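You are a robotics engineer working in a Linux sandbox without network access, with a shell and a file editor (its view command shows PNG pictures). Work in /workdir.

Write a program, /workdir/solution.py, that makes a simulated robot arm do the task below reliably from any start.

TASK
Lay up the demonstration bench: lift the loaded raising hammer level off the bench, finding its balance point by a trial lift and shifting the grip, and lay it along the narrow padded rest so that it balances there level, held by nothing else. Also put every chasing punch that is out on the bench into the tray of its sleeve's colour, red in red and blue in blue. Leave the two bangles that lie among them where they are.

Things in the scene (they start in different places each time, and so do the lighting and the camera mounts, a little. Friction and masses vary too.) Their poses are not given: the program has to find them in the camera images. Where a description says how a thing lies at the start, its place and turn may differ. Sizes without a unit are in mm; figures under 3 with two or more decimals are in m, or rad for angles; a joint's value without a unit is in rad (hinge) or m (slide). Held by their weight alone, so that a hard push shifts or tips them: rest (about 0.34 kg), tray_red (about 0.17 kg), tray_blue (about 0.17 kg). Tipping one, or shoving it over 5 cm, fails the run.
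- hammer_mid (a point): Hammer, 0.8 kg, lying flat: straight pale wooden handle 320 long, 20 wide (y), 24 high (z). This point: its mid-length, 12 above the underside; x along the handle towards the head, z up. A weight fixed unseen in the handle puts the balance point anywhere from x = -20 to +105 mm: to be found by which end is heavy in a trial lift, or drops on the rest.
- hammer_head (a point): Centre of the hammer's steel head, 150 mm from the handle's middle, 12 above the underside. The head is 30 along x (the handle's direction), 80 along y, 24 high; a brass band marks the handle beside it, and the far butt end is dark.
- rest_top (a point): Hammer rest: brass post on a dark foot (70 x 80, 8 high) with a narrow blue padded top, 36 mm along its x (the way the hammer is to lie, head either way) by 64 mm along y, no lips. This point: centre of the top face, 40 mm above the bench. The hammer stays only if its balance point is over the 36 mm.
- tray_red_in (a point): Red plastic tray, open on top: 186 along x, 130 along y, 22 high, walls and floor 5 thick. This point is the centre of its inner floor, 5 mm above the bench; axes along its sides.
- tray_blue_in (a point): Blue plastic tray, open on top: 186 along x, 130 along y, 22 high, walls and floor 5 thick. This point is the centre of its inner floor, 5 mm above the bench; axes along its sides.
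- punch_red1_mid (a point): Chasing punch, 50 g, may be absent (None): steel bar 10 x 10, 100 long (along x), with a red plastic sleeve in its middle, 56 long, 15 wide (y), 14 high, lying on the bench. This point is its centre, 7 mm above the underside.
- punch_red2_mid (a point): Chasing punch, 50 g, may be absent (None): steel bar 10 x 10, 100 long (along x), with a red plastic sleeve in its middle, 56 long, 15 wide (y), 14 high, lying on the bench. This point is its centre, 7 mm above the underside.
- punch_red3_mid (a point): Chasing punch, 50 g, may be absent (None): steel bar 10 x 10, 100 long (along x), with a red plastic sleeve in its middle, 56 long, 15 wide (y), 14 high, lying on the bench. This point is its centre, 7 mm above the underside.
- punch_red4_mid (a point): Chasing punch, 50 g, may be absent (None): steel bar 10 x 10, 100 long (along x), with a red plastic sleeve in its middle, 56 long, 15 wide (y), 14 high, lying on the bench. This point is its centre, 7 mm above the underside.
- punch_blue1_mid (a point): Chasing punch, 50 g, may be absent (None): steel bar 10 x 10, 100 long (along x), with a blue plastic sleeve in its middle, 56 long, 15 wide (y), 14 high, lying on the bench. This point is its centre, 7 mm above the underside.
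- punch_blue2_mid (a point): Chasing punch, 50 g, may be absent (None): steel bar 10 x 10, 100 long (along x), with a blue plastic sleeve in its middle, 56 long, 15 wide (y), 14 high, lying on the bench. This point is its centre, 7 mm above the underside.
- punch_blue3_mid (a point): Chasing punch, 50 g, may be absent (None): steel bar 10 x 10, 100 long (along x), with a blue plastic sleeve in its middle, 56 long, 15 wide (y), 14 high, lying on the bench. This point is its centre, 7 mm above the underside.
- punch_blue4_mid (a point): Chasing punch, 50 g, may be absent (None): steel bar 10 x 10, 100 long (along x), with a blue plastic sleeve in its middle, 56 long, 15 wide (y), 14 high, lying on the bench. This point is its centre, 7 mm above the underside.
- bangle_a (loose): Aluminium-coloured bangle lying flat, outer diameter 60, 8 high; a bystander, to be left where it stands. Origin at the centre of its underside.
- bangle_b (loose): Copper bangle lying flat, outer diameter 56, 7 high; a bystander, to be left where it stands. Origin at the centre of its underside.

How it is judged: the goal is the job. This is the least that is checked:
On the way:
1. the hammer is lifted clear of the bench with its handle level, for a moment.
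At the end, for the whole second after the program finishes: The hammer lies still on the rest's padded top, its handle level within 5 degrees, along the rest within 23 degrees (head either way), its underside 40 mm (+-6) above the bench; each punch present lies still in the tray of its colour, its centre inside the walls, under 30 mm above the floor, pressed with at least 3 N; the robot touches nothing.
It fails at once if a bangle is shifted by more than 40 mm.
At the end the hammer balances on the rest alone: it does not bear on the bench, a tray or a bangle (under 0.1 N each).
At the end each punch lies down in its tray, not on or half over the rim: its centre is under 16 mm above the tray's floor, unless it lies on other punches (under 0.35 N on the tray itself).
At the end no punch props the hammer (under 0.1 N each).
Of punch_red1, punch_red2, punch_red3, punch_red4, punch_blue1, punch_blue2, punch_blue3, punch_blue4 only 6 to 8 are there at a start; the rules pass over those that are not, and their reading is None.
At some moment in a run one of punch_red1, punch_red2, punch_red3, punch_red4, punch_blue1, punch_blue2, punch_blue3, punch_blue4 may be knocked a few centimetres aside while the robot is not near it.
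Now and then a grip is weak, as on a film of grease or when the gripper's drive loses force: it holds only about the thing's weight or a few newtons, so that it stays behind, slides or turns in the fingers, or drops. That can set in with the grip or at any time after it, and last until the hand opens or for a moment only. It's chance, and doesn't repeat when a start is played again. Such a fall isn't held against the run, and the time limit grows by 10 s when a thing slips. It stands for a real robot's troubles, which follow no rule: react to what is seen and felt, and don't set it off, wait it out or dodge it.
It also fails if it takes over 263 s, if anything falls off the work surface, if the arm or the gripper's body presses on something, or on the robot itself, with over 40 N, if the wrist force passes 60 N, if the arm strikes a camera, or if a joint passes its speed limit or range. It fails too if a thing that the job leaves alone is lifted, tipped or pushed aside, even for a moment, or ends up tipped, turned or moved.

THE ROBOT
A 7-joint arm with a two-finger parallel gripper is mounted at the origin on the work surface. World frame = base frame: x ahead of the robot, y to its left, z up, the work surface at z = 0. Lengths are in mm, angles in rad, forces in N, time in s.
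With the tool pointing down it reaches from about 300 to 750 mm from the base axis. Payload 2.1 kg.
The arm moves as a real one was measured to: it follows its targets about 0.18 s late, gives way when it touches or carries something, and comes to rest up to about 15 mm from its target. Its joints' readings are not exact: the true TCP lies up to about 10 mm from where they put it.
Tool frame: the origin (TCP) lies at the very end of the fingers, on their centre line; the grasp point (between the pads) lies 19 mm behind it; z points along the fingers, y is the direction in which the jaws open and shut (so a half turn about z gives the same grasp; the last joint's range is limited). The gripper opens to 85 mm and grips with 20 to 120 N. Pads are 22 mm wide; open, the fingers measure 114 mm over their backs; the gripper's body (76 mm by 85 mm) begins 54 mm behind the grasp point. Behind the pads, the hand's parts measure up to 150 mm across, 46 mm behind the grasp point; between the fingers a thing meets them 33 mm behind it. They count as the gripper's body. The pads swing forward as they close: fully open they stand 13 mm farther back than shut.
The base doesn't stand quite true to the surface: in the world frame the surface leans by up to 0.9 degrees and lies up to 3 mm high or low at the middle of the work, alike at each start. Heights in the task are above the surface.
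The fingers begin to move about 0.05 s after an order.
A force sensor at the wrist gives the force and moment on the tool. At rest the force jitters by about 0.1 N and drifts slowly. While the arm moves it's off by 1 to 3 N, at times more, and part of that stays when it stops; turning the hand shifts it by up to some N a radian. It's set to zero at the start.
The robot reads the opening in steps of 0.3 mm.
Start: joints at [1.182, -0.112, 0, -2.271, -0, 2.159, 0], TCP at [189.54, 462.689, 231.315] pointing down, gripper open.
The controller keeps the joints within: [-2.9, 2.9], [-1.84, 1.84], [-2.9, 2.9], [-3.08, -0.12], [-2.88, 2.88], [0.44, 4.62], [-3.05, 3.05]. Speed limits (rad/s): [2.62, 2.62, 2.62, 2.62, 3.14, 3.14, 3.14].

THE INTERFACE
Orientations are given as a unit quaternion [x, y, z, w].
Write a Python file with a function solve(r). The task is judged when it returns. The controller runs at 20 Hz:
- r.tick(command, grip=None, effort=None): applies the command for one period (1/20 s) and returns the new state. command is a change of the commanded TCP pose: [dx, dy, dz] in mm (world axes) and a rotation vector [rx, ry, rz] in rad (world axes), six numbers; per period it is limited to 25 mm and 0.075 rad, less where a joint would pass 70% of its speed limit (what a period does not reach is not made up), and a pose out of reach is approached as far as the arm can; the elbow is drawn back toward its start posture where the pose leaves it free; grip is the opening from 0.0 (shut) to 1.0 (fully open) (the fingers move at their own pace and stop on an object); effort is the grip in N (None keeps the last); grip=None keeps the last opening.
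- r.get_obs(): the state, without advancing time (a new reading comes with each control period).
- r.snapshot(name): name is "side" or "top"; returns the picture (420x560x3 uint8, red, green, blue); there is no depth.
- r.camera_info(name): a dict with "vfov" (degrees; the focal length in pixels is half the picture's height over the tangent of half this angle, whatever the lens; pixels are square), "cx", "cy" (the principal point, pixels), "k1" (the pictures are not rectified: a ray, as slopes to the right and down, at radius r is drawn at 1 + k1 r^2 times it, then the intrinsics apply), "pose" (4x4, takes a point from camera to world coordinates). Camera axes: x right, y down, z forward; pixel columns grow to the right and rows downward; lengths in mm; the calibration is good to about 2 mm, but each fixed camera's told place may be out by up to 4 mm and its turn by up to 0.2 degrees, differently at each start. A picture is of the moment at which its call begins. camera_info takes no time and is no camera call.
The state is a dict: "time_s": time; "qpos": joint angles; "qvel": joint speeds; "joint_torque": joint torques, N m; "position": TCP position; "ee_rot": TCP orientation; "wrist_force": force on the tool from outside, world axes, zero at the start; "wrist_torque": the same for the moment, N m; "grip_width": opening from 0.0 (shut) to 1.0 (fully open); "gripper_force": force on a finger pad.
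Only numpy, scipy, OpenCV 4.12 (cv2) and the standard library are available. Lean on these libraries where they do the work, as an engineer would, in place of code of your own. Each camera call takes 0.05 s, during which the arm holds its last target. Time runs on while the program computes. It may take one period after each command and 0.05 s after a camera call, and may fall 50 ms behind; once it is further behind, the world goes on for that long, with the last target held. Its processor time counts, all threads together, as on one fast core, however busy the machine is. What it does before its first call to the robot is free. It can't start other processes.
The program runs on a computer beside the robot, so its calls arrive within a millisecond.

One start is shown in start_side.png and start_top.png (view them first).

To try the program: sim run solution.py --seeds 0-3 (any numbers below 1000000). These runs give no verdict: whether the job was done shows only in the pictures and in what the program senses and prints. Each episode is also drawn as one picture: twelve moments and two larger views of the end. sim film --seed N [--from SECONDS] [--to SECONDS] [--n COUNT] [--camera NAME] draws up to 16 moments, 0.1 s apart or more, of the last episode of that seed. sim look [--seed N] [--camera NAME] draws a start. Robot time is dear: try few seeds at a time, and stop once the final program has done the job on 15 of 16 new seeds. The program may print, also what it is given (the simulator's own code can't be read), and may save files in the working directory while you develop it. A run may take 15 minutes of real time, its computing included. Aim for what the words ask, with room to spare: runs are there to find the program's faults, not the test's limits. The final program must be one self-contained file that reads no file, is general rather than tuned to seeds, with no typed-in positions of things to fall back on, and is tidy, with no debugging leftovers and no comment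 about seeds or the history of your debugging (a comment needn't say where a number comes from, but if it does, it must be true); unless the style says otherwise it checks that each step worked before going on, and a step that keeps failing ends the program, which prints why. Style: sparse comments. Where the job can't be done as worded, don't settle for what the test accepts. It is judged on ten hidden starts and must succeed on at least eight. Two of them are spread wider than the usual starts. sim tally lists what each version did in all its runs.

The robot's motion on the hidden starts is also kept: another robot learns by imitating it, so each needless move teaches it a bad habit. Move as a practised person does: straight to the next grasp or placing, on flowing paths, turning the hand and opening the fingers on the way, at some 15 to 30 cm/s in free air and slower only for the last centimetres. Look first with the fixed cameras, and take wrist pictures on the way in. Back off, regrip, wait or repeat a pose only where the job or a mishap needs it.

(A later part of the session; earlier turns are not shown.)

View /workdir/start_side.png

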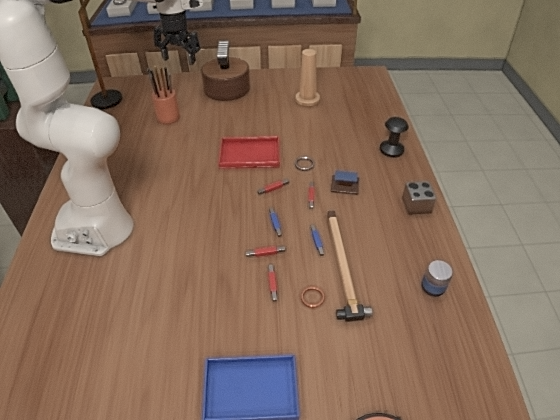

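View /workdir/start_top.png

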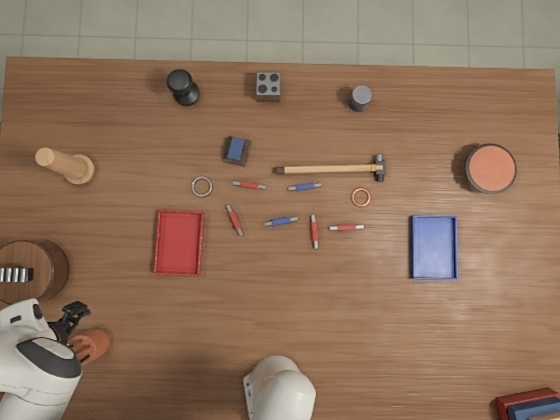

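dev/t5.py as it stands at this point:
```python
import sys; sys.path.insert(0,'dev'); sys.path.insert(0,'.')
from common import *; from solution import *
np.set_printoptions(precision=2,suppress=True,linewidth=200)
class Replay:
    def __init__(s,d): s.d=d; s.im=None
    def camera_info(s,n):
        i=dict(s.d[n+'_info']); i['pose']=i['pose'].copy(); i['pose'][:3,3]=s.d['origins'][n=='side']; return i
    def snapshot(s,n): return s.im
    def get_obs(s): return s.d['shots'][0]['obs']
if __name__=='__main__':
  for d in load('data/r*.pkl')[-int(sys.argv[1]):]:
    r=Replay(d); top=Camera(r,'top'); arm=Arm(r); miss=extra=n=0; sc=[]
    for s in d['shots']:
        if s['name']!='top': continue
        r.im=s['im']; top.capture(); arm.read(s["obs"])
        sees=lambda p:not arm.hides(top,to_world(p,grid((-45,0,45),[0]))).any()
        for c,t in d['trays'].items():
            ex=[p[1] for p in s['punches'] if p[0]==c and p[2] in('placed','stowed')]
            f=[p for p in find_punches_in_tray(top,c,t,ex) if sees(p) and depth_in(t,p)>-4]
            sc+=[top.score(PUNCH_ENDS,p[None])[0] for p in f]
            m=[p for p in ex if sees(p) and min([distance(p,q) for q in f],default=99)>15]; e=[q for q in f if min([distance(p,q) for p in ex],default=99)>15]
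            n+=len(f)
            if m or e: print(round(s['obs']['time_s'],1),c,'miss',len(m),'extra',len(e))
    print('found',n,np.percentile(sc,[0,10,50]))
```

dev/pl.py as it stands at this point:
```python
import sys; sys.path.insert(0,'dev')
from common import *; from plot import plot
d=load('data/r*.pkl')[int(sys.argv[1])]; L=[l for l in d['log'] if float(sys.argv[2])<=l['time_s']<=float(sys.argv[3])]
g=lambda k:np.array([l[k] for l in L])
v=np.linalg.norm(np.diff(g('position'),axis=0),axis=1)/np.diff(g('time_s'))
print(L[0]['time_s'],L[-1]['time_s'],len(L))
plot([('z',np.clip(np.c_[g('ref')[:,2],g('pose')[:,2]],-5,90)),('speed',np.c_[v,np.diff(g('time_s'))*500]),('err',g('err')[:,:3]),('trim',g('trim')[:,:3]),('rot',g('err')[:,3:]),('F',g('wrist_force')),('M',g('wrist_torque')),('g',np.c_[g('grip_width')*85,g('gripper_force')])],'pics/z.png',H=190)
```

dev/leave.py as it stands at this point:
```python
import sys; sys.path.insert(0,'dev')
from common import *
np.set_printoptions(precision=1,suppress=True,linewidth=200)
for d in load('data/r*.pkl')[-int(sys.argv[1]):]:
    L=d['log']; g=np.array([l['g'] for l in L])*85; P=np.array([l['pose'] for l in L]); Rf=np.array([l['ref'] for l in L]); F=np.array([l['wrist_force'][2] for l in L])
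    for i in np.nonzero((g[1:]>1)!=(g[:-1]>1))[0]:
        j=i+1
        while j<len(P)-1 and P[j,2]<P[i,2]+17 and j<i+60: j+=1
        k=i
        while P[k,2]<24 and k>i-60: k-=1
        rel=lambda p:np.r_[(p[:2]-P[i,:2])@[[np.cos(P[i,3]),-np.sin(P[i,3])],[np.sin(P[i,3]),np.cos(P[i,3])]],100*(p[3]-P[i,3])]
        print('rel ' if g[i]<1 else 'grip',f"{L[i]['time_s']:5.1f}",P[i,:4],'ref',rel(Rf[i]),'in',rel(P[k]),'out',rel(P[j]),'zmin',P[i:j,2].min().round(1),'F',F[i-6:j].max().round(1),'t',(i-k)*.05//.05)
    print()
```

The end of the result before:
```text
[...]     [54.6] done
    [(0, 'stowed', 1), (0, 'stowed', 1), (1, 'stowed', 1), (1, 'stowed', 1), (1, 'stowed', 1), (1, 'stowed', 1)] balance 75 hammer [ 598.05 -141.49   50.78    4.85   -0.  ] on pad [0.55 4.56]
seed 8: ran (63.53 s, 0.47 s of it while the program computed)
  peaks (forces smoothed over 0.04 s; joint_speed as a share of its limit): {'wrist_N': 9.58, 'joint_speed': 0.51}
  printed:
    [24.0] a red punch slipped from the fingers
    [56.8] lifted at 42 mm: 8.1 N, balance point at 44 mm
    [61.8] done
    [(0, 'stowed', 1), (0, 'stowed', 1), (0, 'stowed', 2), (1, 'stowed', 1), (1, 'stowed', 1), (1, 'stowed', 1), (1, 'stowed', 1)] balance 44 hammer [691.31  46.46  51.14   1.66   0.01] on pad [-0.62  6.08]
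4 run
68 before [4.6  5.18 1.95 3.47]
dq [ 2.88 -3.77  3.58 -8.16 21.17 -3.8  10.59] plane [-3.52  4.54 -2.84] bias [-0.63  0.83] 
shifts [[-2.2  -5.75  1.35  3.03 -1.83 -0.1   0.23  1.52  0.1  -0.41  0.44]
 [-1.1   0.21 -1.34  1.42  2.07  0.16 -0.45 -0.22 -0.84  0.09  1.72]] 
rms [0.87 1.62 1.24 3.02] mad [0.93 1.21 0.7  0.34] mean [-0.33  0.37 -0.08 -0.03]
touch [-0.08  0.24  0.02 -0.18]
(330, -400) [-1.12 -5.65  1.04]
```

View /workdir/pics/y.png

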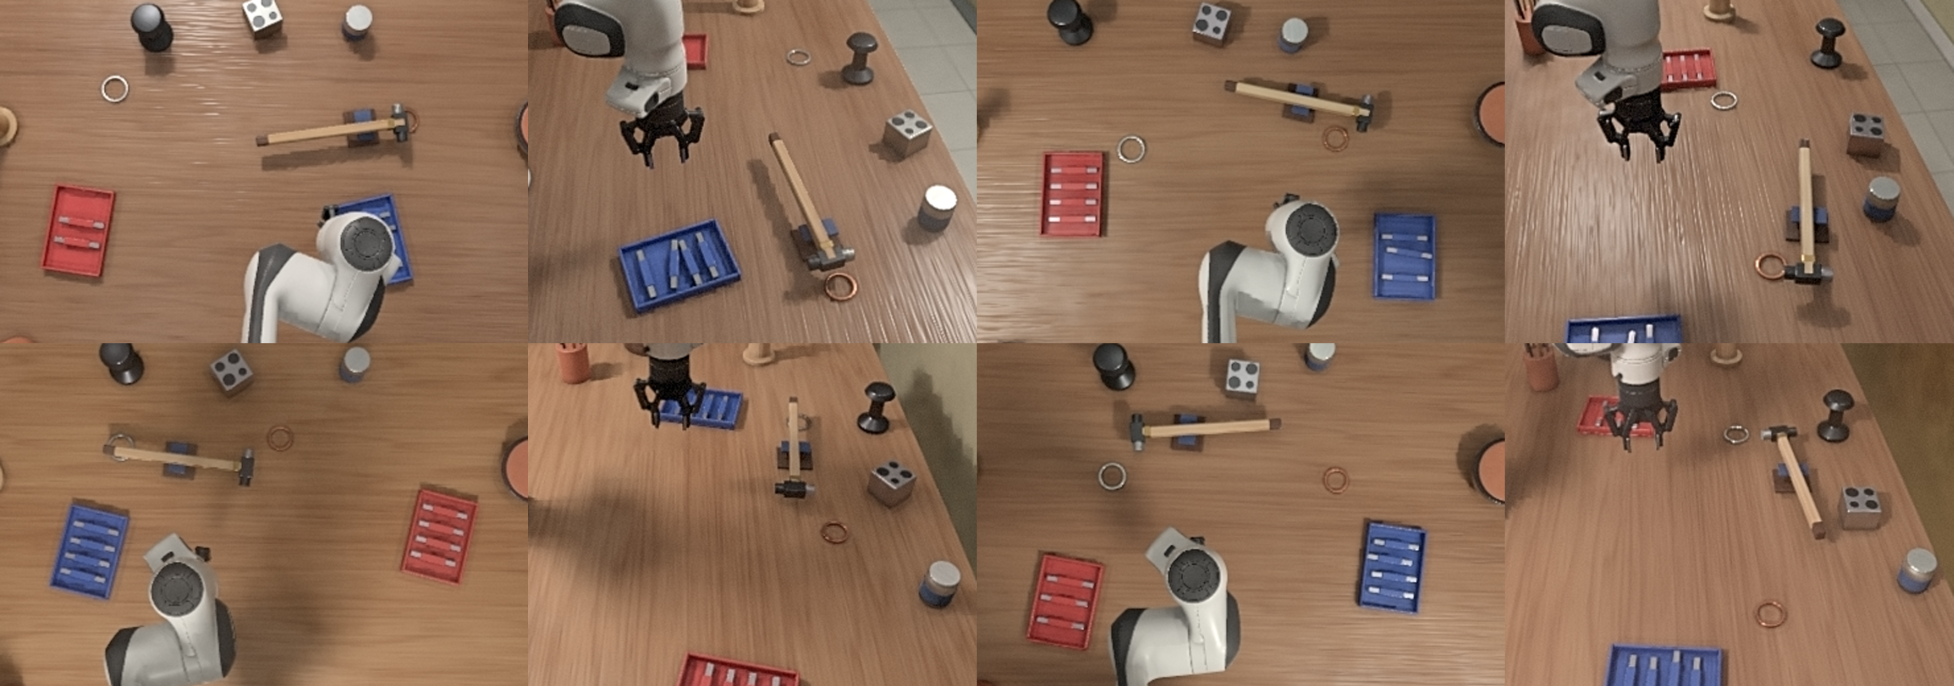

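```bash
cd /workdir; python3 - <<'E'
import sys; sys.path.insert(0,'dev')
from t5 import *
for d in load('data/r*.pkl')[-4:]:
    L=d['log']; g=np.array([l['g'] for l in L])*85; i=np.nonzero(g<1)[0][-1]; rest=d['rest']
    print(' '.join(f"[{to_local(rest,l['pose'])[0]:.0f},{to_local(rest,l['pose'])[1]:.0f},z{l['pose'][2]:.0f},w{l['grip_width']*85:.0f},F{l['wrist_force'][2]:.0f}]" for l in L[i-12:i+22:2]))
E
python3 dev/pl.py -3 44 66; python3 dev/leave.py 2
```

View /workdir/pics/z.png

```text
[0,2,z65,w17,F-8] [-0,2,z60,w17,F-8] [-1,2,z55,w17,F-7] [-1,2,z51,w17,F-9] [-1,3,z48,w17,F-9] [-1,3,z46,w17,F-6] [-2,3,z46,w17,F-1] [-2,3,z46,w23,F-0] [-1,2,z45,w38,F-0] [-2,1,z45,w48,F-0] [-2,0,z46,w48,F-0] [-2,-0,z46,w48,F-0] [-2,-0,z46,w48,F-1] [-2,-0,z49,w48,F-1] [-1,0,z57,w48,F-2] [-1,1,z72,w48,F-1] [1,2,z93,w48,F1]
[-0,2,z62,w17,F-8] [-1,2,z57,w17,F-8] [-1,2,z52,w17,F-8] [-1,2,z49,w17,F-8] [-1,2,z47,w17,F-8] [-1,2,z45,w17,F-3] [-1,2,z45,w17,F0] [-1,2,z45,w23,F-1] [-1,1,z44,w38,F0] [0,0,z44,w48,F0] [1,-1,z45,w48,F0] [1,-1,z45,w48,F0] [1,-1,z46,w48,F-0] [1,-1,z48,w48,F-1] [1,-1,z56,w48,F-2] [2,0,z71,w48,F-2] [2,2,z92,w48,F2]
[-5,1,z64,w17,F-8] [-4,2,z59,w17,F-8] [-3,2,z54,w17,F-7] [-2,2,z50,w17,F-7] [-2,2,z48,w17,F-8] [-3,2,z45,w17,F-3] [-3,2,z45,w17,F-1] [-3,2,z45,w23,F-1] [-3,2,z44,w38,F-1] [-4,0,z44,w48,F-1] [-4,-1,z45,w48,F1] [-4,-1,z45,w48,F0] [-4,-1,z46,w48,F-0] [-4,-1,z48,w48,F-1] [-4,-1,z56,w48,F-0] [-5,0,z71,w48,F0] [-5,2,z92,w48,F-0]
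[-1,1,z63,w17,F-8] [-1,1,z58,w17,F-8] [-0,1,z53,w17,F-8] [-0,1,z50,w17,F-9] [-0,1,z48,w17,F-8] [-1,2,z46,w17,F-2] [-1,1,z46,w17,F0] [-1,1,z45,w23,F-0] [-1,1,z44,w38,F-0] [-2,0,z45,w48,F1] [-3,-1,z46,w48,F1] [-3,-1,z46,w48,F0] [-2,-1,z46,w48,F-1] [-2,-1,z49,w48,F-1] [-2,-1,z57,w48,F-1] [-2,0,z72,w48,F-0] [-2,2,z93,w48,F-0]
44.025 61.575 348
grip   3.3 [427.1 157.7   3.2  -0.2] ref [0.3 2.3 0.6] in [0.7 0.2 0.2] out [0.5 4.7 1.6] zmin 3.0 F 3.2 t 12.0
rel    7.4 [ 425.9 -401.4    8.9    1.3] ref [-1.  -1.1 -0.2] in [-1.9  1.5 -0. ] out [-1.2 -3.8  0.5] zmin 8.5 F 5.2 t 9.0
grip  11.0 [ 374.7 -201.4    4.6   -0.6] ref [1.6 0.5 0.5] in [-0.9  0.7  0.6] out [ 2.1  2.9 -0. ] zmin 3.5 F 3.0 t 8.0
rel   15.2 [486.8 344.3   9.4  -1.8] ref [-1.1  1.   0.3] in [-1.3 -1.2 -0. ] out [-2.2  3.2 -0.3] zmin 8.7 F 5.0 t 9.0
grip  18.5 [481.9 198.5   4.5  -0.3] ref [1.6 0.4 0.2] in [ 0.1 -0.3 -0.2] out [ 3.6  0.5 -0.2] zmin 3.7 F 3.5 t 9.0
rel   21.9 [451.8 351.4   9.8  -1.8] ref [-1.5  0.8 -0.2] in [-0.1 -0.2  0. ] out [-2.5  1.6  0. ] zmin 9.2 F 5.4 t 8.0
grip  25.4 [474.9 107.6   4.7   0. ] ref [ 1.6 -0.8  0. ] in [-1.1 -0.2 -0.1] out [2.6 0.3 0.8] zmin 3.6 F 1.7 t 8.0
rel   28.8 [416.7 359.2  12.7   1.4] ref [-0.2 -0.7 -0.2] in [-0.8  0.5 -0.4] out [ 0.7 -2.6  0.3] zmin 12.1 F 7.4 t 11.0
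grip  31.9 [560.7 107.9   3.8   1.1] ref [ 2.2 -0.3  0.1] in [-0.1 -0.1  0. ] out [ 3.2 -1.3 -0.1] zmin 3.6 F 1.4 t 9.0
rel   36.0 [ 460.2 -411.2    9.8    1.3] ref [-0.6 -1.5  0. ] in [-1.1  0.7  0. ] out [-0.3 -3.9  1.1] zmin 9.1 F 2.9 t 8.0
grip  38.8 [ 628.  -217.     4.6    2.4] ref [-1.5  0.1  0. ] in [-0.6  0.  -0.3] out [-3.5  0.7 -0.5] zmin 3.8 F 1.1 t 8.0
rel   42.1 [ 532.  -427.5    9.1    1.3] ref [-0.9  0.2 -0.1] in [-1.   1.5  0.2] out [-1.5 -2.2 -0.3] zmin 8.7 F 4.2 t 12.0
grip  45.1 [ 447.8 -125.1    4.7    0. ] ref [ 2.  -0.1  0. ] in [-0.1 -1.5  0.1] out [3.3 0.3 0. ] zmin 3.3 F 1.7 t 8.0
rel   48.4 [ 495.  -420.     9.6    1.3] ref [-0.2 -1.6  0.3] in [-0.2 -0.3 -0.1] out [-1.4 -3.1  0. ] zmin 8.8 F 2.7 t 8.0
grip  51.9 [430.3  20.3   3.6   1.5] ref [-0.8 -2.  -0.2] in [-1.2  1.4 -0.1] out [-3.3 -3.1 -0.9] zmin 2.9 F 2.3 t 8.0
rel   55.5 [382.2 367.9   8.2   1.4] ref [ 0.2 -0.3 -0. ] in [ 0.1  1.4 -0.1] out [ 1.3 -2.8 -0.6] zmin 7.7 F 3.7 t 12.0
grip  59.4 [ 556.2 -123.8    4.7    1.1] ref [ 0.7 -1.3  0.2] in [-1.1 -0.4  0.1] out [ 1.7 -3.   0.8] zmin 4.5 F 5.2 t 12.0
rel   61.9 [ 557.4 -123.4    5.5    1.1] ref [-0.1 -0.6 -0.2] in [ 0.7 -1.6  0.2] out [46.3 -2.8  0. ] zmin 3.9 F 2.3 t 11.0
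grip  63.2 [577.4 -83.8   3.9   1.1] ref [ 0.9 -0.3 -0.1] in [-43.7  -1.2   0.4] out [ 1.9 -2.3  0.1] zmin 3.9 F 2.3 t 38.0
rel   67.4 [637.  160.5  44.8   1.5] ref [-0.7 -2.  -0. ] in [0. 0. 0.] out [-1.6 -2.2 -0.3] zmin 43.7 F 1.0 t 0.0

grip   3.4 [413.5 147.4   3.2   1.4] ref [ 2.4 -0.2  0. ] in [ 0.3 -0.8  0. ] out [7.2 0.8 0.8] zmin 2.9 F 5.0 t 11.0
rel    6.2 [352.8 333.3   8.6   1.4] ref [ 1.7 -0.1 -0. ] in [-0.1 -0.5 -0.1] out [ 2.6 -1.8  0.1] zmin 7.9 F 16.6 t 9.0
grip   8.9 [512.2 217.9   4.1   2. ] ref [ 1.5 -1.4 -0.1] in [-0.4 -0.2 -0.3] out [ 0.3 -2.9 -0.1] zmin 3.7 F 1.1 t 8.0
rel   13.3 [ 420.  -377.6    9.2    1.4] ref [-1.4 -0.9  0.2] in [-1.2  1.2  0.1] out [-1.6 -3.5  0.6] zmin 8.9 F 3.3 t 11.0
grip  16.8 [ 430.1 -210.3    4.9   -0.3] ref [1.7 0.5 0.2] in [-0.7  0.8  0.4] out [ 3.1  2.6 -0.6] zmin 3.7 F 2.1 t 8.0
rel   20.2 [ 384.2 -372.4    8.9   -1.7] ref [0.2 1.1 0.2] in [ 0.3 -1.1  0.2] out [-0.5  3.5 -0.2] zmin 8.5 F 4.3 t 12.0
grip  23.1 [ 435.8 -105.     4.7   -2.2] ref [0.3 1.8 0.4] in [ 1.2 -1.5  0.2] out [0.6 3.2 0.1] zmin 3.1 F 1.8 t 8.0
rel   24.4 [435.7 -94.6  76.1  -2.2] ref [-1.6 -5.1  0.6] in [0. 0. 0.] out [-122.1 -161.4   21.8] zmin 3.6 F 2.2 t 0.0
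grip  25.6 [ 435.  -104.4    4.8   -2.2] ref [0.3 1.6 0.7] in [-0.4 -2.1  0.1] out [-0.3  2.4  0.5] zmin 3.6 F 1.4 t 8.0
rel   29.8 [309.7 343.5   5.3  -1.7] ref [ 0.6  0.2 -0.3] in [ 1.  -0.8 -0.5] out [ 0.5  4.1 -0.6] zmin 5.1 F 5.0 t 17.0
grip  33.5 [609.7 161.9   5.    0.4] ref [ 1.1 -0.3 -0.2] in [ 0.1  0.2 -0.1] out [ 2.6 -2.4  0.6] zmin 4.0 F 1.4 t 8.0
rel   37.9 [ 455.4 -383.1    9.7    1.4] ref [ 0.4 -1.1 -0.3] in [-0.4  1.1 -0. ] out [-0.7 -2.8  0. ] zmin 9.4 F 3.7 t 12.0
grip  40.8 [ 494.5 -120.6    4.3    1.1] ref [-1.1 -1.5 -0.1] in [-1.2  0.6  0.2] out [-0.7 -2.9  0.1] zmin 3.5 F 2.1 t 9.0
rel   44.8 [264.5 349.6   9.5   1.4] ref [ 0.3 -1.8 -0.1] in [ 0.5 -0.6 -0.4] out [ 0.1 -5.7 -0.6] zmin 8.7 F 12.1 t 8.0
grip  48.3 [450.8   9.5   3.3   2.7] ref [-1.2 -1.9 -0.3] in [-0.4  0.4 -0.4] out [-1.  -4.4  0.2] zmin 3.2 F 2.9 t 12.0
rel   51.9 [ 348.2 -367.5    8.8    1.4] ref [-0.6 -1.5  0.6] in [-0.5  0.7  0.3] out [-0.2 -4.7  1.1] zmin 8.3 F 3.9 t 11.0
grip  55.3 [576.2 -76.    4.6   1.2] ref [-1.  -1.7  0.1] in [-0.5 -0.5 -0.1] out [ 0.  -3.8  0.1] zmin 4.6 F 2.2 t 12.0
rel   59.4 [692.   90.4  45.6   1.7] ref [-0.5 -1.4  0.3] in [0. 0. 0.] out [-1.2 -1.5  0.2] zmin 44.2 F 1.5 t 0.0
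```

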